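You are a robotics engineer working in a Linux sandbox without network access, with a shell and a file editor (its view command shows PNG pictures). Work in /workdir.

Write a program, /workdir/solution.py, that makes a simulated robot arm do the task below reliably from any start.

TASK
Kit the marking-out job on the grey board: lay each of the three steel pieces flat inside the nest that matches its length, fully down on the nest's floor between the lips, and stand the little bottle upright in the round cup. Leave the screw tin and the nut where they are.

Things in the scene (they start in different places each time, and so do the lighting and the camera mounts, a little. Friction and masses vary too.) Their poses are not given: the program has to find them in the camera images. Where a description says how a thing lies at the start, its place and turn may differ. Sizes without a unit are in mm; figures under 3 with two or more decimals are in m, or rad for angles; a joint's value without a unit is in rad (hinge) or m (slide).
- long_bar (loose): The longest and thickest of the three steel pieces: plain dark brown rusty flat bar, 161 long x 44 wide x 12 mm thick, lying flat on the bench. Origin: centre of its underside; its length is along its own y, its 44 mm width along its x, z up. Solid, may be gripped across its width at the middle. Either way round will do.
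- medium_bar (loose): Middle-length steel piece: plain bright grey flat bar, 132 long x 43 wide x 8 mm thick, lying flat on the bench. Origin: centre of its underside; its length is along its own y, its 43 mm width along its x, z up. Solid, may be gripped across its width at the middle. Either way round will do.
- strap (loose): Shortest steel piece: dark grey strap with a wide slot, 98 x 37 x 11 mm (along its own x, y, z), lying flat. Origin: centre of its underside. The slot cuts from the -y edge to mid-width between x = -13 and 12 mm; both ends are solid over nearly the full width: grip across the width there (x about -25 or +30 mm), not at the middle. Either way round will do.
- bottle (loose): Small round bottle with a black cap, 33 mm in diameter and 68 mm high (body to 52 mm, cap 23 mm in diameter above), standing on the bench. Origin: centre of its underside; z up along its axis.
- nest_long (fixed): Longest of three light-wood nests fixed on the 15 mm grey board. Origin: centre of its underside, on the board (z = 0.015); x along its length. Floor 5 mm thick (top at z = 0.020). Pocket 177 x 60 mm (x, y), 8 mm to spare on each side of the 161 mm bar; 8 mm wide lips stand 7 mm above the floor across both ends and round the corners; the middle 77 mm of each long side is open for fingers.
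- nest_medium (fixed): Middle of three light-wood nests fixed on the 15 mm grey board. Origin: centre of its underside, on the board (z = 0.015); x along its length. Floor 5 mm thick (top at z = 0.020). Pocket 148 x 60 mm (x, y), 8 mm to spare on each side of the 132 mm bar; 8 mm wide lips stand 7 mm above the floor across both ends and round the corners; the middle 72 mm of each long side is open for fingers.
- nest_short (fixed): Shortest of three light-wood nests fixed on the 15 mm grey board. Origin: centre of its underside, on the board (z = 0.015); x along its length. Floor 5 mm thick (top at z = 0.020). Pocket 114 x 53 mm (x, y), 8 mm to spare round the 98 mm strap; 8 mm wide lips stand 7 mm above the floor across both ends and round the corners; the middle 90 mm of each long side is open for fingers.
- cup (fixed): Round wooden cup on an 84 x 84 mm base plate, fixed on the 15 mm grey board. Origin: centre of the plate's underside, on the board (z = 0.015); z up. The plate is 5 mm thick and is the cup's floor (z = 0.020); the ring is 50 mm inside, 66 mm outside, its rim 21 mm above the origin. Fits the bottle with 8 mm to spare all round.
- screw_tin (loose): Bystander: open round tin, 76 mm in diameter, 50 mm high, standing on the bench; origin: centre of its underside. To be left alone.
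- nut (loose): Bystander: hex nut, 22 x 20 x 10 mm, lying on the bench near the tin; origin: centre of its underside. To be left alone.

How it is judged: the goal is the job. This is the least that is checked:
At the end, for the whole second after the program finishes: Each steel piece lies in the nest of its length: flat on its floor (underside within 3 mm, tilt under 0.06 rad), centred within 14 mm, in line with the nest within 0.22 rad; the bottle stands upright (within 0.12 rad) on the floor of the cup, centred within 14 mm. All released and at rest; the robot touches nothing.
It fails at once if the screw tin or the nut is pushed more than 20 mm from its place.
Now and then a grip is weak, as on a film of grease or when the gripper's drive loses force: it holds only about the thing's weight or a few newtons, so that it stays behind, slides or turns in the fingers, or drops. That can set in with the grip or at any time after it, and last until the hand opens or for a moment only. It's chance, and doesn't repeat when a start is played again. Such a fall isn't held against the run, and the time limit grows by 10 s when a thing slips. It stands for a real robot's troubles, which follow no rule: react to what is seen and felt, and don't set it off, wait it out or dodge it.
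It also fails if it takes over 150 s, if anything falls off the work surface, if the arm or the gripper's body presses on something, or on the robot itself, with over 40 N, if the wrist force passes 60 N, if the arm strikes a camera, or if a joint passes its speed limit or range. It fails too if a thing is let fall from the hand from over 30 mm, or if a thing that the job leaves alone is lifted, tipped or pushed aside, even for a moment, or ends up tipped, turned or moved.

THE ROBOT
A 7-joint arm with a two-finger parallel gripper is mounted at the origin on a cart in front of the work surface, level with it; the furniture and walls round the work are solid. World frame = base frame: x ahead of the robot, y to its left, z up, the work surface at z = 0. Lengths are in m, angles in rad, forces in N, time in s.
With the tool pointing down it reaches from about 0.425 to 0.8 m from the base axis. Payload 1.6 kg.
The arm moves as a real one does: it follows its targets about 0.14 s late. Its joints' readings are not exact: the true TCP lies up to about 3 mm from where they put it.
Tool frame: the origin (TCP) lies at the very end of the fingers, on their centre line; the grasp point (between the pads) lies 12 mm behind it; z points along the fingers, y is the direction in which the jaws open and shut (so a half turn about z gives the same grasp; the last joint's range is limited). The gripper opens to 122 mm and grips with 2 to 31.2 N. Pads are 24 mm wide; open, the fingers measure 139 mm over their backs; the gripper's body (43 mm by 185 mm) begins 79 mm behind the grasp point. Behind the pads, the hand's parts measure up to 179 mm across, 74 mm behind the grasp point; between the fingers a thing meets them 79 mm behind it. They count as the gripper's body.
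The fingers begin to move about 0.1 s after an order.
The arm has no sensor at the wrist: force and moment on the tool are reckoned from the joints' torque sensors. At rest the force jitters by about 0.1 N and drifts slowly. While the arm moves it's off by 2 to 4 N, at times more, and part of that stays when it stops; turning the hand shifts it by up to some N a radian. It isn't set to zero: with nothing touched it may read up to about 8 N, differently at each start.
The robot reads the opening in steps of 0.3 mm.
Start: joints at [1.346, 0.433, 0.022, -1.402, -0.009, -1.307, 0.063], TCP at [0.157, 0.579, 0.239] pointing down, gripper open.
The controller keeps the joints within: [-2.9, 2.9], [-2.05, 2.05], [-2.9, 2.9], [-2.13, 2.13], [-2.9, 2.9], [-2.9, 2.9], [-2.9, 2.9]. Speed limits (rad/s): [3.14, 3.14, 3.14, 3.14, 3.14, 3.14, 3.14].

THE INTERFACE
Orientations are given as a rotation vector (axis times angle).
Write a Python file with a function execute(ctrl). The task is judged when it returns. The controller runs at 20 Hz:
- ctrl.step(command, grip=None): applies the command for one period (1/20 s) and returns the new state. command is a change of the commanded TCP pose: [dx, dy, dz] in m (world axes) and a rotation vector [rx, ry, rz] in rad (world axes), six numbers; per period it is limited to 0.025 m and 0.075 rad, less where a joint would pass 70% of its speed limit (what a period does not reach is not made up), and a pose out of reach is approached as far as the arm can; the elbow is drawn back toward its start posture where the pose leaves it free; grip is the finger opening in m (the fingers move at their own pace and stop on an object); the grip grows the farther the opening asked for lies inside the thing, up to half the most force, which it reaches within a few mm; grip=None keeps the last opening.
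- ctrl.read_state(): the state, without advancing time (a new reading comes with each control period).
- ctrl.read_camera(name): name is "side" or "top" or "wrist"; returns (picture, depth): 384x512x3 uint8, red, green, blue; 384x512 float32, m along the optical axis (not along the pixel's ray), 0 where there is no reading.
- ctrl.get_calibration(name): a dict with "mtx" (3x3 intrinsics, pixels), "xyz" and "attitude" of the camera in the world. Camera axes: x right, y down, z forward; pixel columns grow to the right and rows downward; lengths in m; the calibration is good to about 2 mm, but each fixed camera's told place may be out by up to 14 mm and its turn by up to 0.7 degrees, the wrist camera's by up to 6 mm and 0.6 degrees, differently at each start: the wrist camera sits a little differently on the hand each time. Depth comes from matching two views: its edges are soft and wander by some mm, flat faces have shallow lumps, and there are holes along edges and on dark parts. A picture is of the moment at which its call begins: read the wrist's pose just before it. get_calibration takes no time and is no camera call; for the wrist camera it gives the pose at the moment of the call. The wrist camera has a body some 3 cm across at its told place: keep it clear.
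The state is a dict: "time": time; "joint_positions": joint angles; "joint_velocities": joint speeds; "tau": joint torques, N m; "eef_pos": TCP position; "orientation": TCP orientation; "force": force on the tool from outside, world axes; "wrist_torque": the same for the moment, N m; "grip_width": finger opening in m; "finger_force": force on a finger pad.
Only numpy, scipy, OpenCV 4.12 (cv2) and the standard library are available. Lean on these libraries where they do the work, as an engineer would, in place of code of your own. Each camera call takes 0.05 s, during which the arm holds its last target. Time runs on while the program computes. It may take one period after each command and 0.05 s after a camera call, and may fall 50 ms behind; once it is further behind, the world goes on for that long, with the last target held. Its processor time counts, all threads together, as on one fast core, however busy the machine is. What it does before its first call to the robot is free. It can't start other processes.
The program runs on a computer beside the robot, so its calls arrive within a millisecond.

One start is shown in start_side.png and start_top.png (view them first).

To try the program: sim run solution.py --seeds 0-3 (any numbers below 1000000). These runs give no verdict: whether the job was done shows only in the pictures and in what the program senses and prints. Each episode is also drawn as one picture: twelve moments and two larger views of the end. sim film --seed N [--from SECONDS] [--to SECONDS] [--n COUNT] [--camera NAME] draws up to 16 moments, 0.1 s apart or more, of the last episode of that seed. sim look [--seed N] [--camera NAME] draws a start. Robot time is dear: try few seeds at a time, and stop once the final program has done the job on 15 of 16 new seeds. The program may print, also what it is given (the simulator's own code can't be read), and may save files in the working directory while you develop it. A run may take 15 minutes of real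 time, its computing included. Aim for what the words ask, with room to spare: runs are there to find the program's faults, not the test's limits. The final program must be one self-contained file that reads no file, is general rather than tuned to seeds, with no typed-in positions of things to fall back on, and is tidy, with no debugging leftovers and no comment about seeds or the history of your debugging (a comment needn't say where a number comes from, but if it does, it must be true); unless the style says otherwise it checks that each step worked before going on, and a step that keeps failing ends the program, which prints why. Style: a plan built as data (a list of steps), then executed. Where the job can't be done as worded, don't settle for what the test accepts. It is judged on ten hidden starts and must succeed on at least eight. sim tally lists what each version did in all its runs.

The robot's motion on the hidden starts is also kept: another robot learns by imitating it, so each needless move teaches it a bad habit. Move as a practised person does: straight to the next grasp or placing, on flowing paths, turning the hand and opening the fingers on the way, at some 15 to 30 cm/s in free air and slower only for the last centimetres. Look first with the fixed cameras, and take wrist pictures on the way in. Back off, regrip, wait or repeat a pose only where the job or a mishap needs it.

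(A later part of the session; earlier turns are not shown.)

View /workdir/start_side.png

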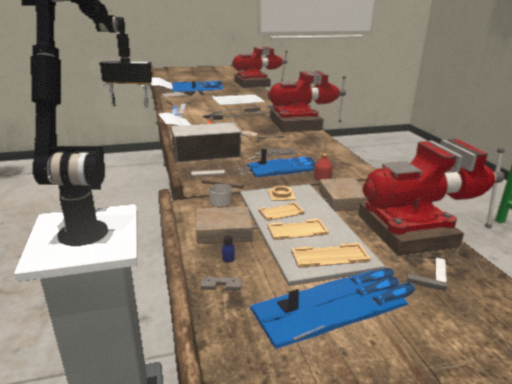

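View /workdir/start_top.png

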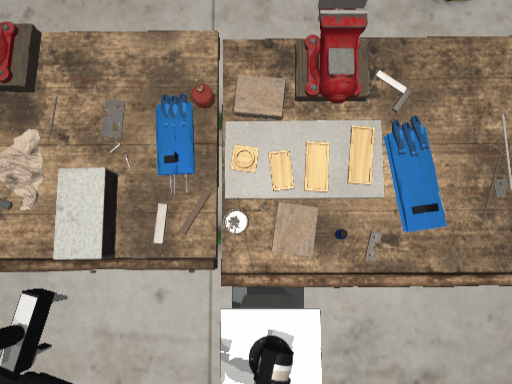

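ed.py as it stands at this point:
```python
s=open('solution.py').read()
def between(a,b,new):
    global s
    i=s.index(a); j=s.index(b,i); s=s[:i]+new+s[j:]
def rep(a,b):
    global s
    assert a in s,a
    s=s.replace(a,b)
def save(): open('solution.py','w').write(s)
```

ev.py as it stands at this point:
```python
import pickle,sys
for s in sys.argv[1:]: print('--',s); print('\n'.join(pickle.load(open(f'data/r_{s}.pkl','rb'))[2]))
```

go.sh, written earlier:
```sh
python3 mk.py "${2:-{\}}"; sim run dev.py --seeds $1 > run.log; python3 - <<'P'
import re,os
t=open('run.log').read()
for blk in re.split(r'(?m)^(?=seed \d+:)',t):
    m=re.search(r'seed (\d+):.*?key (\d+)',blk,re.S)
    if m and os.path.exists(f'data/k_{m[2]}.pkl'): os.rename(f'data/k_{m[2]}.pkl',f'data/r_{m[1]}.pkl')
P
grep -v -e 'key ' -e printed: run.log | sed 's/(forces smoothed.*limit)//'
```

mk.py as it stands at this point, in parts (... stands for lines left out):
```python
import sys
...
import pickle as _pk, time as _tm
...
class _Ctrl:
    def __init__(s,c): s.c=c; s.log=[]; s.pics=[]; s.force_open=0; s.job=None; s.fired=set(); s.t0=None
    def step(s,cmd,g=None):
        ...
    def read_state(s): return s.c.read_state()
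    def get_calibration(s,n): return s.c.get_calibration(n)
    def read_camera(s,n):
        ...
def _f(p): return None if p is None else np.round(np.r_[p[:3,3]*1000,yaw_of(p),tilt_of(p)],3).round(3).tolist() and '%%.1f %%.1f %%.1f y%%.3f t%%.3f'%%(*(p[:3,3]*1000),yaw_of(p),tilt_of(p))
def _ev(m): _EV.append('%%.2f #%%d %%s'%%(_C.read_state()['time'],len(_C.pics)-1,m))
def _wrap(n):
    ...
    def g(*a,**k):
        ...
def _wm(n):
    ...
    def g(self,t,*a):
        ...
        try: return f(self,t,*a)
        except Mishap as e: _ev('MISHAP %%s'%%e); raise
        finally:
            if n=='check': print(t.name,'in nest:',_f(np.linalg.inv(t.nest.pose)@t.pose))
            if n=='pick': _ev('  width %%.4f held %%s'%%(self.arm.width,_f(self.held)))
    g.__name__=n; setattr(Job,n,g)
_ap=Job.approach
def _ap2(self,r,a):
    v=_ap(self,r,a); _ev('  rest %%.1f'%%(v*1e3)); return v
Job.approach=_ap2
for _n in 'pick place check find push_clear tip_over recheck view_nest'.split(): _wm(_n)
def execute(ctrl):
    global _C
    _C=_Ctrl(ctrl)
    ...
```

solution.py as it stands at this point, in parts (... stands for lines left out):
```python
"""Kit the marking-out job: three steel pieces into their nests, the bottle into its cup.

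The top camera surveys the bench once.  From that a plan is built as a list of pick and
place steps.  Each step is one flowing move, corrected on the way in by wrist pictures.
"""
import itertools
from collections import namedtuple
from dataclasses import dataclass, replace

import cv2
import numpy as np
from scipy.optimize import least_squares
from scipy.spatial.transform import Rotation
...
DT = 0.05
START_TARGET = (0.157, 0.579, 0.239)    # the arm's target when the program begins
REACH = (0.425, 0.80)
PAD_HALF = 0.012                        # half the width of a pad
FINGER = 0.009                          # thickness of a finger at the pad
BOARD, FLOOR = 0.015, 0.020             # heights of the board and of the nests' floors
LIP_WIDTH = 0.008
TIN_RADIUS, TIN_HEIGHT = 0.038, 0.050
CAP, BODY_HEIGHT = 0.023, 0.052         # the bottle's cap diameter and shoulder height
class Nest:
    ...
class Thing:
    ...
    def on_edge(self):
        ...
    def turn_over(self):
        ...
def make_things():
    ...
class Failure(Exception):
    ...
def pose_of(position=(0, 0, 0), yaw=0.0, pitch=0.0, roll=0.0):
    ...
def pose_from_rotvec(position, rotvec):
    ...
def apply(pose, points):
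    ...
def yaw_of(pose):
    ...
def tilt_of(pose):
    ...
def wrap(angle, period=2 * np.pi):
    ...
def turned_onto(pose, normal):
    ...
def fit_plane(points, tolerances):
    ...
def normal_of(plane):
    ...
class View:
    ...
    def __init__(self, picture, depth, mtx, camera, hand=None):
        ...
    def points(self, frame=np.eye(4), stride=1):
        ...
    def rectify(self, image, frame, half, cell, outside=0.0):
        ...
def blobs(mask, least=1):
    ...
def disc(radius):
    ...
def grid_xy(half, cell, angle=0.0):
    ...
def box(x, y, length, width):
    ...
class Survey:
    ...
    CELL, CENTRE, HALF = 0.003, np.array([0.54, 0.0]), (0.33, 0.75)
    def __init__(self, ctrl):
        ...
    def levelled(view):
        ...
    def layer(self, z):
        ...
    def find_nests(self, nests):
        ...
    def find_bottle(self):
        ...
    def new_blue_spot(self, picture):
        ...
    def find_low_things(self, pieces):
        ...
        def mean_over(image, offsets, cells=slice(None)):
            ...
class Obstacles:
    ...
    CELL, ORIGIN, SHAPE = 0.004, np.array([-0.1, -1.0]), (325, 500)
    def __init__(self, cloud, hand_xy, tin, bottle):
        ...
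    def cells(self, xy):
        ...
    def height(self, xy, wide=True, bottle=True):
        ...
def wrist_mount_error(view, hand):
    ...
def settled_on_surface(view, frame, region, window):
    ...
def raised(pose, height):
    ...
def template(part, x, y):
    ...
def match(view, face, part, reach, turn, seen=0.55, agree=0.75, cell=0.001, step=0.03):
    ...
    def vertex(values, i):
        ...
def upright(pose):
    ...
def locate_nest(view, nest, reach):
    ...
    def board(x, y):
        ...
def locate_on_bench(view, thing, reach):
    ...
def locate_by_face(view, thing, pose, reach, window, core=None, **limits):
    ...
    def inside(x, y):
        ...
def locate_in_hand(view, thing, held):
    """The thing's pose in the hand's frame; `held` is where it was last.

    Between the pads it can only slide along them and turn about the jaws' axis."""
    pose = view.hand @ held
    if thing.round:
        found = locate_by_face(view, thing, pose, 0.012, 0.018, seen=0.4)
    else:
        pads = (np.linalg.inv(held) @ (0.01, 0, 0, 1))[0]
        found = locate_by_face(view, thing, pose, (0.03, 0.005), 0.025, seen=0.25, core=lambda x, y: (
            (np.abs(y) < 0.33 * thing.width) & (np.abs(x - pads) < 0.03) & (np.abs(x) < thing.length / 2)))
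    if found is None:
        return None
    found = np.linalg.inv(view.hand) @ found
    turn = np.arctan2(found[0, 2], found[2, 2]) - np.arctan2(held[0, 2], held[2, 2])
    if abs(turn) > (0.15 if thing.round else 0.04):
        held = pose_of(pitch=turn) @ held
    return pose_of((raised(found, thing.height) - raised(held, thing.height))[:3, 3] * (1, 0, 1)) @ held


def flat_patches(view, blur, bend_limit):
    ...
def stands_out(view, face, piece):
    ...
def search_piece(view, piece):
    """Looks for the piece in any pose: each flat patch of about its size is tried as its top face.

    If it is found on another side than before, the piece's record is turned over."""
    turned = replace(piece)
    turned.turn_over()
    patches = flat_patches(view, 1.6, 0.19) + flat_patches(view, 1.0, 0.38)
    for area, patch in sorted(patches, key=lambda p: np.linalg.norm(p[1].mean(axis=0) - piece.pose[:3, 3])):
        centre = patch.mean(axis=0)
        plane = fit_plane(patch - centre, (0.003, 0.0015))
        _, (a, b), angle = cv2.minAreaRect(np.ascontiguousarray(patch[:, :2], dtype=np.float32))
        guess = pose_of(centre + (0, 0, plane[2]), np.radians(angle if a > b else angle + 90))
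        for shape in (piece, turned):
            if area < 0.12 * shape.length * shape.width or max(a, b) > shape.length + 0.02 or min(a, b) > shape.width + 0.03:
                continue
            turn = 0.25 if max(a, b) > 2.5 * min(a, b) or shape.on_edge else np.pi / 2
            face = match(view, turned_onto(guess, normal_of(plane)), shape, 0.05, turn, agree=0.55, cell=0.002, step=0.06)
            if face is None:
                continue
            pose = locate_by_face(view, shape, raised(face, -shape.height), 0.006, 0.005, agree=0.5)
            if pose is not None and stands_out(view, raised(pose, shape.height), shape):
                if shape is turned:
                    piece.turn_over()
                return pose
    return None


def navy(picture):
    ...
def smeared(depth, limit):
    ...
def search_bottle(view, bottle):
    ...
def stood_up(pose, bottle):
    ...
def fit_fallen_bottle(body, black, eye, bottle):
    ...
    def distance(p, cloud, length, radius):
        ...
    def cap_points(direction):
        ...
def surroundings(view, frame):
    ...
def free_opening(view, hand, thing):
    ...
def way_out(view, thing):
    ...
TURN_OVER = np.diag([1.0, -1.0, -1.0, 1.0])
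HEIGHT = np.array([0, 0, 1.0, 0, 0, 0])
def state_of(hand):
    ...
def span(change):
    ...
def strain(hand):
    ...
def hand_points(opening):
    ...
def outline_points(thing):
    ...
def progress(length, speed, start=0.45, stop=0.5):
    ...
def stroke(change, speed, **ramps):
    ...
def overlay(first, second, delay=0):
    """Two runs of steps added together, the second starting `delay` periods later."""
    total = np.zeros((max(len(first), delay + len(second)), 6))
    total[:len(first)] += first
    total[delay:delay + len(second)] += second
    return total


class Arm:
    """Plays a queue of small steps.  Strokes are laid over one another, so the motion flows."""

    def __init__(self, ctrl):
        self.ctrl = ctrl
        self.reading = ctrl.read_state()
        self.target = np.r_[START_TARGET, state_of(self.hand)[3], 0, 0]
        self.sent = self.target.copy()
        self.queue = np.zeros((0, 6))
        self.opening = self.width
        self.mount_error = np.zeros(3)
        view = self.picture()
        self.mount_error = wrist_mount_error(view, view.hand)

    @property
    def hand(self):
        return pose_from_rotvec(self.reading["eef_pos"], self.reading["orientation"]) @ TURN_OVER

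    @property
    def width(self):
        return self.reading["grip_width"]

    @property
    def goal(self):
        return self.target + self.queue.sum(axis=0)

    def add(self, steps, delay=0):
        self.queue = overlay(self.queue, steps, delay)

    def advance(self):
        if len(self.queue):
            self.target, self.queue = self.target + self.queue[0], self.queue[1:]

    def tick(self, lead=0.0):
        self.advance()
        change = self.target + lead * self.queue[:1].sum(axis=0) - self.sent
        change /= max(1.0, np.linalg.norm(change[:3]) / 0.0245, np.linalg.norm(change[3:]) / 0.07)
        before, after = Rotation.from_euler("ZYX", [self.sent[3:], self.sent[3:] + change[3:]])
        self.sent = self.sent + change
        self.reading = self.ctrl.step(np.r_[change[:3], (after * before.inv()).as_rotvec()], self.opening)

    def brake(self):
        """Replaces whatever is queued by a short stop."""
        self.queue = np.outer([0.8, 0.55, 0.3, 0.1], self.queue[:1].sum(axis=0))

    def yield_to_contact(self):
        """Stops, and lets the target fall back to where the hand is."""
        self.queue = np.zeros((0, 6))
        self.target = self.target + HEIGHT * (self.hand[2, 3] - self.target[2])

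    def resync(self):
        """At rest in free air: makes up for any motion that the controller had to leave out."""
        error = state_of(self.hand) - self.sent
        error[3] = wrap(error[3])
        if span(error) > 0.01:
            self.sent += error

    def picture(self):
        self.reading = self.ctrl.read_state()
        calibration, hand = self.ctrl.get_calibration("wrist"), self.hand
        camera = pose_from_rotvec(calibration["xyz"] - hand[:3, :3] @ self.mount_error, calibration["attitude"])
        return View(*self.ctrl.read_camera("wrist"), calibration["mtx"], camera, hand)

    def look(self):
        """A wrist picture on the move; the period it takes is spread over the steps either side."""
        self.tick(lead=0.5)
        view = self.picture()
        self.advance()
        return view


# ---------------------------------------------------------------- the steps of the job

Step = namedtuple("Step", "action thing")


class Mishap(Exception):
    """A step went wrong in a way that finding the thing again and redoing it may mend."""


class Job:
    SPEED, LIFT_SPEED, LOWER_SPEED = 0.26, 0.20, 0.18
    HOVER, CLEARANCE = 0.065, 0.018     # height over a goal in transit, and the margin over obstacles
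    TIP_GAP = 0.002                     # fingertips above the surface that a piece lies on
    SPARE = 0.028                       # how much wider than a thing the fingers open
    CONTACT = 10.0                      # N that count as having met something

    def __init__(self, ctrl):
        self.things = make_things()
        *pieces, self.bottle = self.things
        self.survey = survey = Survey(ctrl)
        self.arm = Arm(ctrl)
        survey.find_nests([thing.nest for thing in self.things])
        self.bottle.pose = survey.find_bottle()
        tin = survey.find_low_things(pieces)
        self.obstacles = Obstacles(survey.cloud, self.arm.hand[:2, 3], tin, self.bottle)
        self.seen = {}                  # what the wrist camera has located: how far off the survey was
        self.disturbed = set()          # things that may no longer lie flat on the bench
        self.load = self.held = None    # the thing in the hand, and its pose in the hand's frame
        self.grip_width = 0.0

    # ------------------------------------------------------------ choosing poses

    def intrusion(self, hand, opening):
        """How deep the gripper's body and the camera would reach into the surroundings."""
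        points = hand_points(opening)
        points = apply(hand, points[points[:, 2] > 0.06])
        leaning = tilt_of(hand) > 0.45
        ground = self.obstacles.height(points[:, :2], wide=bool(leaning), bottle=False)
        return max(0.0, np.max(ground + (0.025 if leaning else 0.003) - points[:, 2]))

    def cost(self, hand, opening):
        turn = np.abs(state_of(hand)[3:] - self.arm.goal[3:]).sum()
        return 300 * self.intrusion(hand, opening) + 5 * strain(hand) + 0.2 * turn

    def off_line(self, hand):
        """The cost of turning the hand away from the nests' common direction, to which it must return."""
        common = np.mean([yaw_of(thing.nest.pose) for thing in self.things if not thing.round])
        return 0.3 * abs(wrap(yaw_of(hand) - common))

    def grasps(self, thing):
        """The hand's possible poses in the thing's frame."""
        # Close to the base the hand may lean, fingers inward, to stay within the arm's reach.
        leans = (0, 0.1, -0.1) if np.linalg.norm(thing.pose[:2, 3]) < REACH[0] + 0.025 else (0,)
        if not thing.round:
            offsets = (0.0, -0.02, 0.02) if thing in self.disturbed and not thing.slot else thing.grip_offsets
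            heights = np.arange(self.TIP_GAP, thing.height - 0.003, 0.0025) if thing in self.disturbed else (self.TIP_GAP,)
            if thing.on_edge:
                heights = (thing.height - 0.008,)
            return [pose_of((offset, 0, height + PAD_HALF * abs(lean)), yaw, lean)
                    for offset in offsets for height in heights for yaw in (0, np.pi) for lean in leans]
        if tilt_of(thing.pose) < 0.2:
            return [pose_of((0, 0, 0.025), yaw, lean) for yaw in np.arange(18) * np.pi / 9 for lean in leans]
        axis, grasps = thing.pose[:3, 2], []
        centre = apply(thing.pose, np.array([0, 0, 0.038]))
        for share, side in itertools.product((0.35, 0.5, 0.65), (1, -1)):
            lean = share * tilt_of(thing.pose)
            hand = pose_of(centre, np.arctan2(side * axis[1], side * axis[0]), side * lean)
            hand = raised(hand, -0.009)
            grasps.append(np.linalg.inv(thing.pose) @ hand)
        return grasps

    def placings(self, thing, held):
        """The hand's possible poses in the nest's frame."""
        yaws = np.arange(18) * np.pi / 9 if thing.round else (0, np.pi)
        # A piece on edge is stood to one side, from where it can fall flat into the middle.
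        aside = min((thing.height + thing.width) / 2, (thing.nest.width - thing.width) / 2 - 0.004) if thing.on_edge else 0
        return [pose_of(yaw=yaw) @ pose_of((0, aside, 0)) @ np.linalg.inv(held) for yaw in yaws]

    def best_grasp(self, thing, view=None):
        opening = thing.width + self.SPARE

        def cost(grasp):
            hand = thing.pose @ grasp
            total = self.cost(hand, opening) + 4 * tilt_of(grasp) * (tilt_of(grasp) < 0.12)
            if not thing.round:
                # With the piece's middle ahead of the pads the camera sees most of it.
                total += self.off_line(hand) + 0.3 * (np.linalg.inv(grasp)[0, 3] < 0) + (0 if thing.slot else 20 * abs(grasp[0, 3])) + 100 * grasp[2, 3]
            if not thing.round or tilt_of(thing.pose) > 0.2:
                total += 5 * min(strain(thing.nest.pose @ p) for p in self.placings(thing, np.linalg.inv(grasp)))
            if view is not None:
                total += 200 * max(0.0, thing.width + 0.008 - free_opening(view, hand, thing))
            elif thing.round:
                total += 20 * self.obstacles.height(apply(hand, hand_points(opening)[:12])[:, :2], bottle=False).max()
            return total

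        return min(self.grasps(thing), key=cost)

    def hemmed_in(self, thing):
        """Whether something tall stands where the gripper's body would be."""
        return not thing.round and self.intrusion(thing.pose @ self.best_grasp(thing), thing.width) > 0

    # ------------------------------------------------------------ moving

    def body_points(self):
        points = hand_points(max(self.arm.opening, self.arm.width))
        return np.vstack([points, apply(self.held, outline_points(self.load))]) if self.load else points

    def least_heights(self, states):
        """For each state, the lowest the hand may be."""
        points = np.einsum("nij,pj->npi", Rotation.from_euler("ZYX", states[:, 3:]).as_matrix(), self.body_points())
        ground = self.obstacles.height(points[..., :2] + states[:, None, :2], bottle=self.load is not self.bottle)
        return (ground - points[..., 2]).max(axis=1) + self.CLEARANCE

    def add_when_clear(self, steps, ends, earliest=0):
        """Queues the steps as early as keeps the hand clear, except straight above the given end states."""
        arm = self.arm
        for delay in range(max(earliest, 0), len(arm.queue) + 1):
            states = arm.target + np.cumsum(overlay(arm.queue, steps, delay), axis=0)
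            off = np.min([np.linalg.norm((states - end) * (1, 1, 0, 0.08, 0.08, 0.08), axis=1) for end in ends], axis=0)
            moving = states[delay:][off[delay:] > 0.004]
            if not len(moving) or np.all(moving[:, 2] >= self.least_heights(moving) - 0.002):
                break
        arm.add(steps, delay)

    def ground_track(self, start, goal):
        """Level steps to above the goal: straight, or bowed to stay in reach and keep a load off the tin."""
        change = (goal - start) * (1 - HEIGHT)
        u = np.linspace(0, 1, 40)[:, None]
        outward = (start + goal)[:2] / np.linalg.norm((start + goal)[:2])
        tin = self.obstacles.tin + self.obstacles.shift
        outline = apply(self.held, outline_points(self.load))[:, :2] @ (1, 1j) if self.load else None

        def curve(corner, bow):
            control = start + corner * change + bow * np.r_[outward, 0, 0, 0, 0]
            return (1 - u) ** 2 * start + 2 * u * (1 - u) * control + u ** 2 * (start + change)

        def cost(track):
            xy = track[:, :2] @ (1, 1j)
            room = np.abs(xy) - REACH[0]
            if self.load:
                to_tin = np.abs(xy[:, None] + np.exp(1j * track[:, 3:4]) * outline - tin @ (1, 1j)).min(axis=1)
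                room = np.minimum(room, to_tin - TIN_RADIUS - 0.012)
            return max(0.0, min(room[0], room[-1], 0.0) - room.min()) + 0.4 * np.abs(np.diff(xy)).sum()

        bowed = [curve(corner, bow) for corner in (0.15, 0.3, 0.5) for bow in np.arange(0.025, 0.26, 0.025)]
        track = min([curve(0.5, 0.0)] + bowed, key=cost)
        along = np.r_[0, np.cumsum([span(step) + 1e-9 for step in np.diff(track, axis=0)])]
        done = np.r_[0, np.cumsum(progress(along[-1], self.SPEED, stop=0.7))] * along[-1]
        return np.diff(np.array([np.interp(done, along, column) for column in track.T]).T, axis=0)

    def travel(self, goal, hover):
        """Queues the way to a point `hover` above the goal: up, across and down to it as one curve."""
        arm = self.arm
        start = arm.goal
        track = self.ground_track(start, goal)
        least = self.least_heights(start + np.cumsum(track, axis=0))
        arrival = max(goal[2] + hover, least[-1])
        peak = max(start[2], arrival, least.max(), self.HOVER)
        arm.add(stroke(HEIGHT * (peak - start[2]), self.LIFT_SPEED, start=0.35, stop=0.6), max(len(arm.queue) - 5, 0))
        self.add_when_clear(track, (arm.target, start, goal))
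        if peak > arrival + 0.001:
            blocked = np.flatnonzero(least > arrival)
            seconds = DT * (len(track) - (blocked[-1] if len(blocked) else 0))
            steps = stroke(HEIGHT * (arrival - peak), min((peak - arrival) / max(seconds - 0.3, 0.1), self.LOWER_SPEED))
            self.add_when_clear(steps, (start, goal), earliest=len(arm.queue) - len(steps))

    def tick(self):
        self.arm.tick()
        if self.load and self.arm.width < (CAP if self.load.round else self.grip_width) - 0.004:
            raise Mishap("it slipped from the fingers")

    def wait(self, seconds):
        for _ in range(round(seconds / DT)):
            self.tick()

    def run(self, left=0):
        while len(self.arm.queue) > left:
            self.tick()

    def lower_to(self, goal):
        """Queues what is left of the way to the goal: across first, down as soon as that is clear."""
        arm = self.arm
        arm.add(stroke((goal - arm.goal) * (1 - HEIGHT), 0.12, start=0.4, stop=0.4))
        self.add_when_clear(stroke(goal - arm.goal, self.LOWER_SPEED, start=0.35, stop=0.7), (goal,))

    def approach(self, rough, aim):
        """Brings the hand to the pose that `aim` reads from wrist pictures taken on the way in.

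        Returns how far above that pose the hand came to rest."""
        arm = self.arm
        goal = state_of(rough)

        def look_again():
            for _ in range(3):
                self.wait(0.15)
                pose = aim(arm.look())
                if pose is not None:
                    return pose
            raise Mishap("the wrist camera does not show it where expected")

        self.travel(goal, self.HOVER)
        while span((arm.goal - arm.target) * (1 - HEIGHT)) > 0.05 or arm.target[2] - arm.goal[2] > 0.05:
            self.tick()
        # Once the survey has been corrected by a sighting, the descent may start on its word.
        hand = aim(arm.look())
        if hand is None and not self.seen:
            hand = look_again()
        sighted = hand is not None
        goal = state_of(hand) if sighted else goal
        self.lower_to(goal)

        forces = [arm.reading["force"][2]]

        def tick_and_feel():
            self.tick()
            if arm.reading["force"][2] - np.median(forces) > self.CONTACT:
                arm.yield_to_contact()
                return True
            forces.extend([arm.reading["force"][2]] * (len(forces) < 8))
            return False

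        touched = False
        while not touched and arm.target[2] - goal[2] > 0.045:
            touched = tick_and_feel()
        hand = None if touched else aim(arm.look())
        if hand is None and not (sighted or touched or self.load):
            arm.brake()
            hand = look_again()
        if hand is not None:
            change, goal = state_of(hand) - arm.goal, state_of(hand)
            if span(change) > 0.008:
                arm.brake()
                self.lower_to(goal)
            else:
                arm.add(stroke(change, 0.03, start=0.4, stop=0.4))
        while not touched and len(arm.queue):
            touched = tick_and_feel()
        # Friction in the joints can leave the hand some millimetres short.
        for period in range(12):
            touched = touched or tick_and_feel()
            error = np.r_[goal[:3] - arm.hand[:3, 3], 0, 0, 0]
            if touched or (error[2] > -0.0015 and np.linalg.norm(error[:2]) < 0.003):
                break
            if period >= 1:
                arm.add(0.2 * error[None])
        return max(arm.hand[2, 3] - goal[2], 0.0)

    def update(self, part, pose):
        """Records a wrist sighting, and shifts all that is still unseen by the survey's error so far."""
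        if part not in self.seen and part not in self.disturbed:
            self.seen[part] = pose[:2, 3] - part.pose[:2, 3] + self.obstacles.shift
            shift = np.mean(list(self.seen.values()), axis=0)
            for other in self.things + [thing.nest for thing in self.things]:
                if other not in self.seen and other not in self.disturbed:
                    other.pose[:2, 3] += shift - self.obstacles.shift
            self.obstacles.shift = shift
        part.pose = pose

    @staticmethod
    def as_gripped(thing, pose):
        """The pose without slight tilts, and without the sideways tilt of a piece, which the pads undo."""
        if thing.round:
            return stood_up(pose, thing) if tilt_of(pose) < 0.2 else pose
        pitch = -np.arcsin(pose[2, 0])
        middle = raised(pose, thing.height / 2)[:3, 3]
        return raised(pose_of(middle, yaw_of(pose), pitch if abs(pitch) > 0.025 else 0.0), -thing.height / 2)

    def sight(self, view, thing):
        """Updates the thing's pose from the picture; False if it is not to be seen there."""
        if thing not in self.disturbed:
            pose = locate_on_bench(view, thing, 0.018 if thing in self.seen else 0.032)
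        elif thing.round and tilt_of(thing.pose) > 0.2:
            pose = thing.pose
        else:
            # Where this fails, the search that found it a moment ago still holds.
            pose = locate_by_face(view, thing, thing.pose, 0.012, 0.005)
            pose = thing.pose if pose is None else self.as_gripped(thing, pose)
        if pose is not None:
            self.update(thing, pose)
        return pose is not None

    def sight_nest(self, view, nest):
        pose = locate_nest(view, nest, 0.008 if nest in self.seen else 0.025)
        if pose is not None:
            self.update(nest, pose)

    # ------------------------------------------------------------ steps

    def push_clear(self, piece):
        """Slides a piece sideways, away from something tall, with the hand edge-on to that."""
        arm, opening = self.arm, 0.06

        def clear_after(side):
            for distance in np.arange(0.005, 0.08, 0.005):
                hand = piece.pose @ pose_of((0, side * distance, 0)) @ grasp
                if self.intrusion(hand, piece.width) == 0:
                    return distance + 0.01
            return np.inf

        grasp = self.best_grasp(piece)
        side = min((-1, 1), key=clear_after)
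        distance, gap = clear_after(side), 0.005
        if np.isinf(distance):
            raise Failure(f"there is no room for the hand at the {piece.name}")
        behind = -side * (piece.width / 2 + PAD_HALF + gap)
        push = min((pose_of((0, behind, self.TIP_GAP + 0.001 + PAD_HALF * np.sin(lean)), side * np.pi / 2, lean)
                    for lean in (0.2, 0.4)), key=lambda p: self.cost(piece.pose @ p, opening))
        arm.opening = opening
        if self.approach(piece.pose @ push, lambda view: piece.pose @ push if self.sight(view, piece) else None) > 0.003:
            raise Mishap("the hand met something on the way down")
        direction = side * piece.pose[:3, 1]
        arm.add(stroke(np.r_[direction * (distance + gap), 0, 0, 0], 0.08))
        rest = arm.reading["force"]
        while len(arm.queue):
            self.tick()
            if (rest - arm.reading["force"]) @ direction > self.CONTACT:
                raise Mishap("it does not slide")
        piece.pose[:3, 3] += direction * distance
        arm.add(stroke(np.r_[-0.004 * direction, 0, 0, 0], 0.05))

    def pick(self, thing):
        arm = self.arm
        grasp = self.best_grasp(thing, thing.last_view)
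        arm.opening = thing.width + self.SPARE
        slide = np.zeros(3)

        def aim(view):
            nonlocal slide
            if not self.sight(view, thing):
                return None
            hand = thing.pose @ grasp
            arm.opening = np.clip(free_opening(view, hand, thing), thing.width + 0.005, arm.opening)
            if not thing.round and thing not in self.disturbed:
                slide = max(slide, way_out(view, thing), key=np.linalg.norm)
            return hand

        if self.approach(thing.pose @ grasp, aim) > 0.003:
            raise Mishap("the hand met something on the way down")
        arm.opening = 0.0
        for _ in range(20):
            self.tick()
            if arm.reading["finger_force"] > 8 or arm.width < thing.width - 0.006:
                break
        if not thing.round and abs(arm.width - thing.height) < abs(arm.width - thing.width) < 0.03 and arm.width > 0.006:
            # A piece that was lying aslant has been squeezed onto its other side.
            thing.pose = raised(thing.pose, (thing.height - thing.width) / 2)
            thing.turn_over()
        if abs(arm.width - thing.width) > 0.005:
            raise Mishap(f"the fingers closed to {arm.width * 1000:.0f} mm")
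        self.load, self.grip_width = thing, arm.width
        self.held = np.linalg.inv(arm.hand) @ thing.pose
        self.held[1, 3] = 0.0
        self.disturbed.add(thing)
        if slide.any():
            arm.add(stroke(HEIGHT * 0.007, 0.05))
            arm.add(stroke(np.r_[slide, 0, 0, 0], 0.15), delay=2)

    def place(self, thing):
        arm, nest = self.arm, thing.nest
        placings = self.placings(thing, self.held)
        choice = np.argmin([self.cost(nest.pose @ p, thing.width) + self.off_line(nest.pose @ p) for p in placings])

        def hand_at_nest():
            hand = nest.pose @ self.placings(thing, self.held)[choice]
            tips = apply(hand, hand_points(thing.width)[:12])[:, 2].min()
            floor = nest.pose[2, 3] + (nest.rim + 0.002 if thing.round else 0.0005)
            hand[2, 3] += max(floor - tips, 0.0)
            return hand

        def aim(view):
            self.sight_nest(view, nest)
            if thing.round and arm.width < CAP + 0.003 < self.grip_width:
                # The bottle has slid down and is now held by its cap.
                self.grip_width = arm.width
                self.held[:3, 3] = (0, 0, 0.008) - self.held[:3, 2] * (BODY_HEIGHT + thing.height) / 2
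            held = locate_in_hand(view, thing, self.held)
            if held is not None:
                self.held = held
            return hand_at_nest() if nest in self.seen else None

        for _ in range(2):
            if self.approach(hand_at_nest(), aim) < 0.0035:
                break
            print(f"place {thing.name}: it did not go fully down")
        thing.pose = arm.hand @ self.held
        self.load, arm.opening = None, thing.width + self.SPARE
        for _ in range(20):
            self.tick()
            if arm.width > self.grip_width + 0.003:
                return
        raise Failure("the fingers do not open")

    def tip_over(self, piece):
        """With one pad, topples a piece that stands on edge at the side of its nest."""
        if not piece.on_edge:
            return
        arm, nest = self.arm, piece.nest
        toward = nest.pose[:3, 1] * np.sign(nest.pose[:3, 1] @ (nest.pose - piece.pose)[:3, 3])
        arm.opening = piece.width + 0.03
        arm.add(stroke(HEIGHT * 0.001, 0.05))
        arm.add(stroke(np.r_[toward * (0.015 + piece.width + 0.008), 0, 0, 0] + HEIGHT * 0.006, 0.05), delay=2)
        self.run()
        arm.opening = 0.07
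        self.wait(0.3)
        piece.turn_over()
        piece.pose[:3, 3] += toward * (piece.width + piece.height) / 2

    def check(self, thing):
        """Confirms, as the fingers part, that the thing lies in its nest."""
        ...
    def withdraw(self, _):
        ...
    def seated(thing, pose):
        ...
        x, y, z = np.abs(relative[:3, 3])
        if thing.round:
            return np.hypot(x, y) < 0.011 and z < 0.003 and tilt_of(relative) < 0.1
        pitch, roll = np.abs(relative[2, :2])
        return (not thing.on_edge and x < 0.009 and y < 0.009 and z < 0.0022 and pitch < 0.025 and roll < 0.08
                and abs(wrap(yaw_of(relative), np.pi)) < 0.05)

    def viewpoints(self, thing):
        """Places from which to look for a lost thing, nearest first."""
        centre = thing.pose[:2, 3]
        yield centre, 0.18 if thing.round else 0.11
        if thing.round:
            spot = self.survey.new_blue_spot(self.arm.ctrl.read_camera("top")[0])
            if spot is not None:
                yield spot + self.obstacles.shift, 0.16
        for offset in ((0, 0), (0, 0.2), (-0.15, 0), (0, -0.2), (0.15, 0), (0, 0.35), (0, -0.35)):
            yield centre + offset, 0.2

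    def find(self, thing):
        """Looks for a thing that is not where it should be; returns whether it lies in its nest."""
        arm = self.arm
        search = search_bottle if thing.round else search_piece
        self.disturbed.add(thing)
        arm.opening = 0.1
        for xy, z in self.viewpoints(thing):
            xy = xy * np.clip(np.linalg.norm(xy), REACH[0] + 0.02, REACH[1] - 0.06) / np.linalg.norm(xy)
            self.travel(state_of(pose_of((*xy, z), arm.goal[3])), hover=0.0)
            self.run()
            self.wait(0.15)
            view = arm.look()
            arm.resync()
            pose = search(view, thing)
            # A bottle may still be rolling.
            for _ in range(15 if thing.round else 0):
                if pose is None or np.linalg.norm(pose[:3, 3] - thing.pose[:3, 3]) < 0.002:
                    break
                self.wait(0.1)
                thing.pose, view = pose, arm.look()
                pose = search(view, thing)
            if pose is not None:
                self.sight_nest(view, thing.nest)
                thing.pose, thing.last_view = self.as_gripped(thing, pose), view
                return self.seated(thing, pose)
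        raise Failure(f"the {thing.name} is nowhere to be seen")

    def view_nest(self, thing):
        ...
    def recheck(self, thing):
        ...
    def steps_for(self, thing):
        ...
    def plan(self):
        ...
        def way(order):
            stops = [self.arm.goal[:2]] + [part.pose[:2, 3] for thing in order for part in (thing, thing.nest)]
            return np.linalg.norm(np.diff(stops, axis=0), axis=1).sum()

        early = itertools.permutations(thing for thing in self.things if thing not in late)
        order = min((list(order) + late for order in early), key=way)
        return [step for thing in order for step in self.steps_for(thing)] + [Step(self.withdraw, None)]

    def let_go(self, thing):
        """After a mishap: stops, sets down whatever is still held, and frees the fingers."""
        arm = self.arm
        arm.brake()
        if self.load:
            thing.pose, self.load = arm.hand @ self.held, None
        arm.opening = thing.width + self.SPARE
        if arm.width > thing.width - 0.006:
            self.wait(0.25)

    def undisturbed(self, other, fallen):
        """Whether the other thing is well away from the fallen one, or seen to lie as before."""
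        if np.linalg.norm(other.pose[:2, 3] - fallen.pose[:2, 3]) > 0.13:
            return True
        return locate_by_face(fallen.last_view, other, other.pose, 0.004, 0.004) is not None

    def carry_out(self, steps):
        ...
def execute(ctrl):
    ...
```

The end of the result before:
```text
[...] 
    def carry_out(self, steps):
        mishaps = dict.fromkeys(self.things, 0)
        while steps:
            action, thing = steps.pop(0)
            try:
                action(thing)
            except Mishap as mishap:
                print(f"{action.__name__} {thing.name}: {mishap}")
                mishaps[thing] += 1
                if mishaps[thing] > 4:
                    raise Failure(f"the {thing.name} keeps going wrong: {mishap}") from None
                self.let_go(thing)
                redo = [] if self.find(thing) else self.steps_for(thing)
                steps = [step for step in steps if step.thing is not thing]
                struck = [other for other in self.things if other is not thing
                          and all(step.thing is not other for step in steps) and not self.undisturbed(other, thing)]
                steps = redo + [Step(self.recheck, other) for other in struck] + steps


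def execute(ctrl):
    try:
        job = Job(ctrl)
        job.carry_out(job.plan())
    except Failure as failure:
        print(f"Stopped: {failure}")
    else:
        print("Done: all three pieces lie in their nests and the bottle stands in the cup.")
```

```bash
cd /workdir; python3 - <<'E'
from ed import *
rep('''        if self.load and self.arm.width < (CAP if self.load.round else self.grip_width) - 0.004:
            raise Mishap("it slipped from the fingers")
''','''        if self.load and self.arm.width < 0.006:
            raise Mishap("it slipped from the fingers")
        if self.load and self.arm.width > self.grip_width - 0.003:
            self.load.pose = self.arm.hand @ self.held
''')
between("    def approach(self","    def update(self",'''    def look_again(self, aim):
        for _ in range(3):
            self.wait(0.15)
            hand = aim(self.arm.look())
            if hand is not None:
                return hand
        raise Mishap("the wrist camera does not show it where expected")

    def approach(self, rough, aim, opening):
        """Brings the hand to the pose that `aim` reads from two wrist pictures taken on the way in.

        The fingers go to the opening on the way.  Returns how far above the pose the hand came to rest."""
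        arm = self.arm
        goal, clear_height = state_of(rough), min(arm.target[2] + 0.04, 0.085)
        self.travel(goal, self.HOVER)
        while span((arm.goal - arm.target) * (1 - HEIGHT)) > 0.05 or abs(arm.target[2] - arm.goal[2]) > 0.05:
            if arm.target[2] > clear_height:
                arm.opening = opening
            self.tick()
        arm.opening = opening

        # Once a sighting has corrected the survey, the descent may start on the survey's word.
        hand = aim(arm.look())
        if hand is None and not self.seen:
            hand = self.look_again(aim)
        sighted = hand is not None
        goal = state_of(hand) if sighted else goal
        self.lower_to(goal)
        touch = Touch(arm)
        while arm.target[2] - goal[2] > 0.045 and not touch.felt():
            self.tick()

        hand = None if touch.felt() else aim(arm.look())
        if hand is None and not (sighted or self.load or touch.felt()):
            arm.brake()
            hand = self.look_again(aim)
        if hand is not None:
            goal = state_of(hand)
            if span(goal - arm.goal) > 0.008:
                arm.brake()
                self.lower_to(goal)
            else:
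                arm.add(stroke(goal - arm.goal, 0.03, start=0.4, stop=0.4))
        return self.land(goal, touch)

    def land(self, goal, touch):
        """Finishes a descent, making up the millimetres by which friction in the joints leaves the hand short."""
        arm = self.arm
        while len(arm.queue) and not touch.felt():
            self.tick()
        for period in range(12):
            if touch.felt():
                arm.yield_to_contact()
                break
            self.tick()
            error = np.r_[goal[:3] - arm.hand[:3, 3], 0, 0, 0]
            if error[2] > -0.0015 and np.linalg.norm(error[:2]) < 0.003:
                break
            if period > 0:
                arm.add(0.2 * error[None])
        return max(arm.hand[2, 3] - goal[2], 0.0)

''')
rep('''# ---------------------------------------------------------------- the steps of the job''','''class Touch:
    """Notices a force from the given direction, over and above what the arm read at first."""

    LIMIT = 10.0                        # N

    def __init__(self, arm, direction=(0, 0, 1)):
        self.arm, self.direction, self.first, self.met = arm, direction, [], False

    def felt(self):
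        force = self.arm.reading["force"] @ self.direction
        if len(self.first) < 6:
            self.first.append(force)
        self.met = self.met or force - np.median(self.first) > self.LIMIT
        return self.met


# ---------------------------------------------------------------- the steps of the job''')
rep("    CONTACT = 10.0                      # N that count as having met something\n","")
rep('''        arm.opening = opening
        if self.approach(piece.pose @ push, lambda view: piece.pose @ push if self.sight(view, piece) else None) > 0.003:
''','''
        def aim(view):
            return piece.pose @ push if self.sight(view, piece) else None

        if self.approach(piece.pose @ push, aim, opening) > 0.003:
''')
rep('''        rest = arm.reading["force"]
''','''        touch = Touch(arm, -direction)
''')
rep('''if (rest - arm.reading["force"]) @ direction > self.CONTACT:''','''if touch.felt():''')
rep("        arm.opening = thing.width + self.SPARE\n        slide = np.zeros(3)","        slide = np.zeros(3)")
rep("self.approach(thing.pose @ grasp, aim)","self.approach(thing.pose @ grasp, aim, thing.width + self.SPARE)")
rep("self.approach(hand_at_nest(), aim)","self.approach(hand_at_nest(), aim, 0.0)")
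between("        arm.opening = 0.0\n        for _ in range(20):","            # A piece that was lying",'''        arm.opening = 0.0
        for period in range(20):
            before = arm.width
            self.tick()
            if arm.reading["finger_force"] > 8 or (period > 3 and arm.width == before):
                break
        if not thing.round and arm.width > 0.006 and abs(arm.width - thing.height) < abs(arm.width - thing.width):
''')
rep('''            hand = nest.pose @ self.placings(thing, self.held)[choice]
''','''            # The hand levels a piece that has swung in the fingers only so far; the floor does the rest.
            swing = 0.0 if thing.round else np.arctan2(self.held[0, 2], self.held[2, 2])
            held = pose_of(pitch=np.clip(swing, -0.45, 0.45) - swing) @ self.held
            hand = nest.pose @ self.placings(thing, held)[choice]
''')
rep("        thing.pose = arm.hand @ self.held\n        self.load, arm.opening","        self.load, arm.opening")
rep("        arm.opening = 0.1\n        for xy","        for xy")
rep('''hover=0.0)
            self.run()
''','''hover=0.0)
            while len(arm.queue) and arm.target[2] < 0.085:
                self.tick()
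            arm.opening = 0.1
            self.run()
''')
between("    def let_go","    def undisturbed",'''    def let_go(self, thing):
        """After a mishap: stops, and frees the fingers if they have closed round something where it lies."""
        arm = self.arm
        arm.brake()
        self.load = None
        if arm.opening < arm.width:
            arm.opening = thing.width + self.SPARE
        if 0.006 < arm.width < arm.opening - 0.01:
            self.wait(0.25)

''')
between("            total = self.cost(hand, opening) + 4","            if not thing.round or tilt",'''            total = self.cost(hand, opening) + (4 * tilt_of(grasp) if tilt_of(grasp) < 0.12 else 0)
            if not thing.round:
                # Best is a low grip near the middle, with most of the piece ahead of the pads, in the camera's view.
                total += 100 * grasp[2, 3] + (0 if thing.slot else 20 * abs(grasp[0, 3]))
                total += 0.3 * (np.linalg.inv(grasp)[0, 3] < 0) + self.off_line(hand)
''')
rep('''            offsets = (0.0, -0.02, 0.02) if thing in self.disturbed and not thing.slot else thing.grip_offsets
            heights = np.arange(self.TIP_GAP, thing.height - 0.003, 0.0025) if thing in self.disturbed else (self.TIP_GAP,)
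''','''            offsets, heights = thing.grip_offsets, (self.TIP_GAP,)
            if thing in self.disturbed:
                # It may have come to rest against something, so more grips are offered.
                offsets = offsets if thing.slot else (0.0, -0.02, 0.02)
                heights = np.arange(self.TIP_GAP, thing.height - 0.003, 0.0025)
''')
rep('''        axis, grasps = thing.pose[:3, 2], []
''','''        # A fallen bottle is taken with the hand leaning over its cap, and stood up by leaning the other way.
        axis, grasps = thing.pose[:3, 2], []
''')
rep('''        aside = min((thing.height + thing.width) / 2, (thing.nest.width - thing.width) / 2 - 0.004) if thing.on_edge else 0
''','''        aside = min(thing.height + thing.width, thing.nest.width - thing.width - 0.008) / 2 if thing.on_edge else 0
''')
rep("    # ------------------------------------------------------------ steps\n","    # ------------------------------------------------------------ steps\n")
rep("    def update(self","    # ------------------------------------------------------------ sightings\n\n    def update(self")
rep("    def viewpoints(self","    # ------------------------------------------------------------ after a mishap\n\n    def viewpoints(self")
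rep('''Each step is one flowing move, corrected on the way in by wrist pictures.
''','''Each step is one flowing move, corrected on the way in by wrist pictures,
and checks its own result.  After a slip or another mishap the thing is searched for and
new steps for it are put at the head of the list.
''')
rep("as a list of pick and\nplace steps.","as a list of pick, place\nand check steps.")
save()
m=open('mk.py').read().replace("def _ap2(self,r,a):\n    v=_ap(self,r,a)","def _ap2(self,*a):\n    v=_ap(self,*a)")
open('mk.py','w').write(m)
E
awk 'length>120{print FILENAME": "FNR": "$0}' solution.py
bash go.sh 106,107,111 "{'bottle':(0.9,-.0001,5),'strap':(0.9,-.0003,6),'long bar':(0.9,-.0002,5),'medium bar':(0.9,0.0,4)}"; python3 ev.py 106 107 111| grep -v -e 'way_out' -e locate_nest -e on_bench
```

```text
solution.py: 469:         return np.hypot(x, y) < CAP / 2 + 0.003 if thing.round else box(x, y, thing.length - 0.006, 0.7 * thing.width) < 0
solution.py: 541:             if area < 0.12 * shape.length * shape.width or max(a, b) > shape.length + 0.02 or min(a, b) > shape.width + 0.03:
solution.py: 544:             face = match(view, turned_onto(guess, normal_of(plane)), shape, 0.05, turn, agree=0.55, cell=0.002, step=0.06)
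seed 106: ran (26.32 s, 0.23 s of it while the program computed)
  peaks : {'wrist_N': 7.14, 'joint_speed': 0.25}
    strap in nest: -0.3 0.1 -0.1 y0.001 t0.005
    medium bar in nest: 1.0 -0.0 -0.1 y0.012 t0.008
    bottle in nest: 0.7 0.4 -0.5 y0.700 t0.000
    long bar in nest: 0.9 0.1 -0.0 y0.018 t0.001
    Done: all three pieces lie in their nests and the bottle stands in the cup.
seed 107: ran (25.62 s, 0.33 s of it while the program computed)
  peaks : {'wrist_N': 8.26, 'joint_speed': 0.29}
    strap in nest: 0.4 0.3 0.0 y-0.016 t0.007
    long bar in nest: 1.5 -0.1 0.1 y0.015 t0.008
    medium bar in nest: 0.5 0.3 0.0 y0.011 t0.009
    bottle in nest: 0.2 1.6 -0.1 y-0.345 t0.000
    Done: all three pieces lie in their nests and the bottle stands in the cup.
seed 111: ran (27.44 s, 0.34 s of it while the program computed)
  peaks : {'wrist_N': 6.09, 'joint_speed': 0.15}
    medium bar in nest: 1.8 0.2 0.0 y0.014 t0.006
    long bar in nest: 1.1 -0.8 -0.0 y0.013 t0.006
    bottle in nest: 0.4 0.2 -0.2 y0.001 t0.000
    strap in nest: 0.0 0.3 -0.0 y0.009 t0.007
    Done: all three pieces lie in their nests and the bottle stands in the cup.
seed 106 drawn, picture: /workdir/pics/film_70_106.png
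seed 107 drawn, picture: /workdir/pics/film_70_107.png
seed 111 drawn, picture: /workdir/pics/film_70_111.png
3 run
-- 106
0.25 #4   wrist_mount_error  [-0.     -0.0011  0.0024]
0.34 #4 pick strap 480.0 294.0 0.0 y-0.611 t0.000
3.24 #6   rest 0.9
3.54 #6   width 0.0345 held 24.9 0.0 -0.1 y-0.005 t0.001
3.54 #6 place strap 632.9 -150.1 20.0 y-0.165 t0.000
4.49 INJECT
5.79 #7   locate_in_hand strap 25.0 0.0 -0.5 y-0.005 t0.001
6.24 #8   locate_in_hand strap 25.1 0.0 -0.5 y-0.005 t0.001
6.79 #8   rest 0.7
6.94 #8 check strap 633.4 -150.0 22.8 y-0.157 t0.001
7.04 #9 pick medium bar 392.3 -363.7 0.0 y-0.698 t0.000
9.54 #11   rest 0.6
9.84 #11   width 0.0297 held 0.2 0.0 -1.2 y-0.002 t0.001
9.84 #11 place medium bar 645.3 -310.9 20.0 y-0.114 t0.000
10.74 INJECT
11.29 #12   locate_in_hand medium bar 0.3 0.0 -1.5 y-0.002 t0.001
11.69 #13   locate_in_hand medium bar 0.7 0.0 -1.5 y-0.002 t0.001
12.24 #13   rest 1.1
12.39 #13 check medium bar 645.5 -310.7 23.3 y-0.113 t0.002
12.49 #14 pick bottle 367.1 -203.6 0.0 y0.000 t0.000
14.94 #16   rest 0.9
15.24 #16   width 0.0325 held 2.4 0.0 -24.6 y0.699 t0.100
15.24 #16 place bottle 599.9 81.7 20.0 y-0.165 t0.000
16.14 INJECT
16.99 #17   locate_in_hand bottle 2.8 0.0 -25.2 y0.699 t0.100
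17.39 #18   locate_in_hand bottle 2.9 0.0 -25.2 y0.699 t0.100
17.89 #18   rest 1.1
18.04 #18 check bottle 598.9 83.0 23.2 y0.535 t0.001
18.14 #19 pick long bar 460.3 228.2 0.0 y-0.436 t0.000
20.64 #21   rest 1.0
20.94 #21   width 0.0198 held 0.0 0.0 -1.6 y-0.002 t0.001
20.94 #21 place long bar 645.1 -43.0 20.0 y0.000 t0.000
21.89 INJECT
22.69 #22   locate_in_hand long bar 0.4 0.0 -2.0 y-0.002 t0.001
23.09 #23   locate_in_hand long bar -0.0 0.0 -2.0 y-0.002 t0.001
23.64 #23   rest 0.7
23.79 #23 check long bar 643.3 -40.9 22.7 y-0.010 t0.001
-- 107
0.25 #4   wrist_mount_error  [-0.0007 -0.0021 -0.002 ]
0.35 #4 pick strap 480.0 360.0 0.0 y-0.175 t0.000
2.90 #6   rest 1.0
3.20 #6   width 0.0348 held 24.3 0.0 -0.8 y0.001 t0.004
3.20 #6 place strap 616.8 -156.4 20.0 y-0.103 t0.000
4.15 INJECT
5.85 #7   locate_in_hand strap 24.3 0.0 -1.2 y0.001 t0.004
6.25 #8   locate_in_hand strap 24.2 0.0 -1.3 y0.001 t0.004
6.80 #8   rest 0.9
6.95 #8 check strap 620.9 -157.4 22.0 y-0.097 t0.001
7.05 #9 pick long bar 392.5 -295.7 0.0 y0.436 t0.000
9.30 #11   rest 0.9
9.60 #11   width 0.0198 held 0.9 0.0 -1.6 y0.001 t0.001
9.60 #11 place long bar 612.6 -313.4 20.0 y0.086 t0.000
10.50 INJECT
10.85 #12   locate_in_hand long bar 1.0 0.0 -1.5 y0.001 t0.001
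11.25 #13   locate_in_hand long bar 0.4 0.0 -1.5 y0.001 t0.001
11.80 #13   rest 1.1
11.95 #13 check long bar 615.5 -316.1 22.3 y0.093 t0.003
12.05 #14 pick medium bar 368.7 -224.3 0.0 y0.349 t0.000
14.30 #16   rest 1.1
14.60 #16   width 0.0297 held 0.0 0.0 -2.8 y-0.001 t0.099
14.60 #16 place medium bar 636.6 76.5 20.0 y0.175 t0.000
15.50 INJECT
16.55 #17   locate_in_hand medium bar 0.3 0.0 -2.7 y-0.001 t0.099
16.95 #18   locate_in_hand medium bar 0.3 0.0 -2.8 y-0.001 t0.099
17.50 #18   rest 1.0
17.65 #18 check medium bar 637.2 77.2 22.2 y0.183 t0.001
17.75 #19 pick bottle 505.7 262.9 0.0 y0.000 t0.000
19.95 #21   rest 0.8
20.25 #21   width 0.0325 held 0.2 0.0 -24.6 y-0.351 t0.000
20.25 #21 place bottle 693.2 -43.6 20.0 y0.165 t0.000
21.20 INJECT
22.00 #22   locate_in_hand bottle 0.2 0.0 -24.8 y-0.351 t0.000
22.40 #23   locate_in_hand bottle 0.3 0.0 -24.7 y-0.351 t0.000
22.95 #23   rest 1.0
23.10 #23 check bottle 695.1 -42.9 22.2 y-0.180 t0.001
-- 111
0.25 #4   wrist_mount_error  [-0.0023 -0.0016 -0.0005]
0.40 #4 pick medium bar 438.0 366.0 0.0 y0.436 t0.000
2.90 #6   rest 1.0
3.20 #6   width 0.0297 held 0.5 0.0 -1.0 y-0.002 t0.002
3.20 #6 place medium bar 608.2 -289.5 20.0 y0.161 t0.000
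4.15 INJECT
6.25 #7   locate_in_hand medium bar 0.9 0.0 -1.1 y-0.002 t0.002
6.65 #8   locate_in_hand medium bar 1.2 0.0 -1.1 y-0.002 t0.002
7.25 #8   rest 0.5
7.40 #8 check medium bar 620.4 -288.0 23.3 y0.179 t0.003
7.50 #9 pick long bar 389.4 -384.9 0.0 y0.000 t0.000
9.75 #11   rest 1.0
10.05 #11   width 0.0198 held -0.3 0.0 -1.6 y-0.001 t0.001
10.05 #11 place long bar 645.8 -167.2 20.0 y0.048 t0.000
11.00 INJECT
11.95 #12   locate_in_hand long bar 0.3 0.0 -1.5 y-0.001 t0.001
12.35 #13   locate_in_hand long bar -0.3 0.0 -1.5 y-0.001 t0.001
12.90 #13   rest 1.0
13.05 #13 check long bar 648.4 -168.9 23.9 y0.067 t0.002
13.15 #14 pick bottle 431.3 -311.1 0.0 y0.000 t0.000
15.50 #16   rest 0.7
15.80 #16   width 0.0322 held -0.2 0.0 -24.7 y-0.002 t0.001
15.80 #16 place bottle 631.1 69.4 20.0 y0.142 t0.000
16.75 INJECT
17.75 #17   locate_in_hand bottle -0.1 0.0 -24.8 y-0.002 t0.001
18.15 #18   locate_in_hand bottle -0.2 0.0 -24.8 y-0.002 t0.001
18.70 #18   rest 0.8
18.85 #18 check bottle 629.3 68.8 23.6 y0.143 t0.001
18.95 #19 pick strap 476.5 262.6 0.0 y0.175 t0.000
21.65 #21   rest 0.9
21.95 #21   width 0.0345 held 25.1 0.0 -1.5 y-0.001 t0.000
21.95 #21 place strap 667.9 -49.1 20.0 y0.064 t0.000
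22.85 INJECT
23.75 #22   locate_in_hand strap 25.1 0.0 -1.8 y-0.001 t0.000
24.15 #23   locate_in_hand strap 25.1 0.0 -1.9 y-0.001 t0.000
24.70 #23   rest 0.9
24.85 #23 check strap 667.3 -46.9 23.8 y0.078 t0.001
```

```bash
cd /workdir; python3 - <<'E'
from ed import *
rep("        return np.hypot(x, y) < CAP / 2 + 0.003 if thing.round else box(x, y, thing.length - 0.006, 0.7 * thing.width) < 0","        if thing.round:\n            return np.hypot(x, y) < CAP / 2 + 0.003\n        return box(x, y, thing.length - 0.006, 0.7 * thing.width) < 0")
rep("            if area < 0.12 * shape.length * shape.width or max(a, b) > shape.length + 0.02 or min(a, b) > shape.width + 0.03:","            too_large = max(a, b) > shape.length + 0.02 or min(a, b) > shape.width + 0.03\n            if too_large or area < 0.12 * shape.length * shape.width:")
rep("        for shape in (piece, turned):\n","        guess = turned_onto(guess, normal_of(plane))\n        for shape in (piece, turned):\n")
rep("match(view, turned_onto(guess, normal_of(plane)), shape","match(view, guess, shape")
save()
E
bash go.sh 107,111,16 "{'bottle':(0.9,.0007,3),'strap':(0.9,.0004,4),'long bar':(0.9,.0005,3),'medium bar':(0.9,0.0006,3)}"; python3 ev.py 107 111 16| grep -v -e 'way_out' -e locate_nest -e on_bench -e 'width' | grep -A4 -e INJECT -e '^--'
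```

```text
seed 107: ran (53.72 s, 1.02 s of it while the program computed)
  peaks : {'wrist_N': 29.43, 'joint_speed': 0.65}
    strap in nest: 0.2 0.3 0.0 y-0.020 t0.008
    place long bar: it slipped from the fingers
    long bar in nest: 1.3 0.0 0.1 y0.009 t0.007
    place medium bar: it slipped from the fingers
    medium bar in nest: 1.3 1.1 0.0 y0.041 t0.012
    place bottle: it slipped from the fingers
    place bottle: it did not go fully down
    place bottle: it did not go fully down
    bottle in nest: 12.6 22.9 60.6 y-0.977 t0.096
    check bottle: it is not seen to lie properly in its nest
    pick bottle: the hand met something on the way down
    pick bottle: the hand met something on the way down
    pick bottle: the hand met something on the way down
    Stopped: the bottle keeps going wrong: the hand met something on the way down
seed 111: ran (60.3 s, 0.7 s of it while the program computed)
  peaks : {'wrist_N': 16.94, 'joint_speed': 0.36}
    medium bar in nest: 1.6 -0.3 0.0 y0.017 t0.007
    long bar in nest: 1.7 -0.7 0.0 y0.022 t0.012
    place bottle: it slipped from the fingers
    bottle in nest: -1.6 3.5 2.7 y-0.688 t0.013
    check bottle: it is not seen to lie properly in its nest
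    pick bottle: the hand met something on the way down
    bottle in nest: 0.5 0.1 0.9 y-0.348 t0.002
    check bottle: it is not seen to lie properly in its nest
    long bar in nest: 0.7 -0.1 -0.0 y0.013 t0.008
    strap in nest: 0.7 -0.5 0.0 y0.012 t0.006
    Done: all three pieces lie in their nests and the bottle stands in the cup.
seed 16: ran (43.79 s, 1.19 s of it while the program computed)
  peaks : {'wrist_N': 23.13, 'joint_speed': 0.65}
    medium bar in nest: -0.3 -0.8 0.1 y0.001 t0.002
    strap in nest: 0.0 0.3 0.1 y0.000 t0.003
    place bottle: it slipped from the fingers
    pick bottle: the hand met something on the way down
    pick bottle: the hand met something on the way down
    pick bottle: the hand met something on the way down
    place bottle: it did not go fully down
    place bottle: it did not go fully down
    bottle in nest: 3.6 0.0 7.7 y-2.786 t0.029
    check bottle: it is not seen to lie properly in its nest
    Stopped: the bottle keeps going wrong: it is not seen to lie properly in its nest
seed 16 drawn, picture: /workdir/pics/film_73_16.png
seed 107 drawn, picture: /workdir/pics/film_73_107.png
seed 111 drawn, picture: /workdir/pics/film_73_111.png
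3 run
-- 107
0.25 #4   wrist_mount_error  [-0.0007 -0.0021 -0.002 ]
0.38 #4 pick strap 480.0 360.0 0.0 y-0.175 t0.000
2.93 #6   rest 1.0
3.23 #6 place strap 616.7 -156.4 20.0 y-0.103 t0.000
4.13 INJECT
5.88 #7   locate_in_hand strap 23.5 0.0 -1.7 y0.000 t0.047
6.28 #8   locate_in_hand strap 23.8 0.0 -1.9 y0.000 t0.047
6.83 #8   rest 1.3
6.98 #8 check strap 621.2 -157.8 22.8 y-0.099 t0.001
--
10.53 INJECT
10.88 #12   locate_in_hand long bar None
10.93 #12 MISHAP it slipped from the fingers
10.93 #12 find long bar 532.6 -308.3 85.0 y0.200 t0.001
11.98 #13   search_piece long bar 550.4 -308.9 26.4 y0.210 t0.063
--
18.69 INJECT
19.14 #20 MISHAP it slipped from the fingers
19.14 #20 find medium bar 474.7 -110.4 85.9 y0.248 t0.002
20.39 #21   search_piece medium bar 494.7 -118.9 39.1 y0.256 t0.366
20.44 #21 pick medium bar 494.8 -119.5 39.1 y0.256 t0.338
--
29.41 INJECT
29.86 #28 MISHAP it slipped from the fingers
29.86 #28 find bottle 594.8 121.2 87.5 y-0.081 t0.005
31.36 #29   search_bottle bottle 710.6 198.7 18.2 y0.914 t1.583
31.64 #30   search_bottle bottle 710.9 199.5 18.6 y0.970 t1.596
--
-- 111
0.25 #4   wrist_mount_error  [-0.0023 -0.0016 -0.0005]
0.39 #4 pick medium bar 438.0 366.0 0.0 y0.436 t0.000
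2.94 #6   rest 0.9
3.24 #6 place medium bar 608.1 -289.6 20.0 y0.161 t0.000
4.14 INJECT
6.29 #7   locate_in_hand medium bar 0.4 0.0 -1.0 y0.002 t0.000
6.69 #8   locate_in_hand medium bar -0.2 0.0 -1.0 y0.002 t0.000
7.24 #8   rest 1.1
7.39 #8 check medium bar 619.3 -289.2 23.9 y0.173 t0.002
--
10.89 INJECT
11.89 #12   locate_in_hand long bar -0.0 0.0 -7.2 y-0.001 t0.001
12.24 #13   locate_in_hand long bar -0.6 0.0 -7.3 y-0.001 t0.001
12.79 #13   rest 1.2
12.94 #13 check long bar 648.6 -168.5 24.0 y0.067 t0.002
--
16.59 INJECT
17.04 #16 MISHAP it slipped from the fingers
17.04 #16 find bottle 522.3 -147.8 86.6 y0.061 t0.005
18.49 #17   search_bottle bottle 535.3 -121.9 30.0 y0.172 t1.102
18.69 #18   search_bottle bottle 535.2 -121.3 30.0 y0.148 t1.097
--
55.45 INJECT
56.35 #49   locate_in_hand strap 25.2 0.0 -4.7 y-0.002 t0.114
56.75 #50   locate_in_hand strap 25.1 0.0 -4.7 y-0.002 t0.114
57.30 #50   rest 1.5
57.45 #50 check strap 668.3 -47.4 24.4 y0.076 t0.001
-- 16
0.25 #4   wrist_mount_error  [-0.0042  0.0005  0.0019]
0.43 #4 pick medium bar 408.0 324.0 0.0 y-0.262 t0.000
3.13 #6   rest 1.0
3.43 #6 place medium bar 619.1 -313.8 20.0 y0.124 t0.000
4.33 INJECT
6.48 #7   locate_in_hand medium bar 1.5 0.0 -0.1 y-0.002 t0.002
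6.88 #8   locate_in_hand medium bar 2.1 0.0 -0.1 y-0.002 t0.002
7.43 #8   rest 0.8
7.58 #8 check medium bar 621.8 -314.0 23.9 y0.120 t0.001
--
11.08 INJECT
12.43 #12   locate_in_hand strap 24.3 0.0 -5.1 y-0.000 t0.134
12.88 #13   locate_in_hand strap 24.3 0.0 -5.2 y-0.000 t0.134
13.48 #13   rest 1.1
13.63 #13 check strap 658.1 100.7 23.5 y0.067 t0.001
--
17.48 INJECT
17.93 #16 MISHAP it slipped from the fingers
17.93 #16 find bottle 527.5 126.3 84.6 y0.002 t0.000
19.38 #17   search_bottle bottle 457.9 161.9 14.6 y0.513 t1.229
19.58 #18   search_bottle bottle 457.9 161.7 14.4 y0.502 t1.218
```

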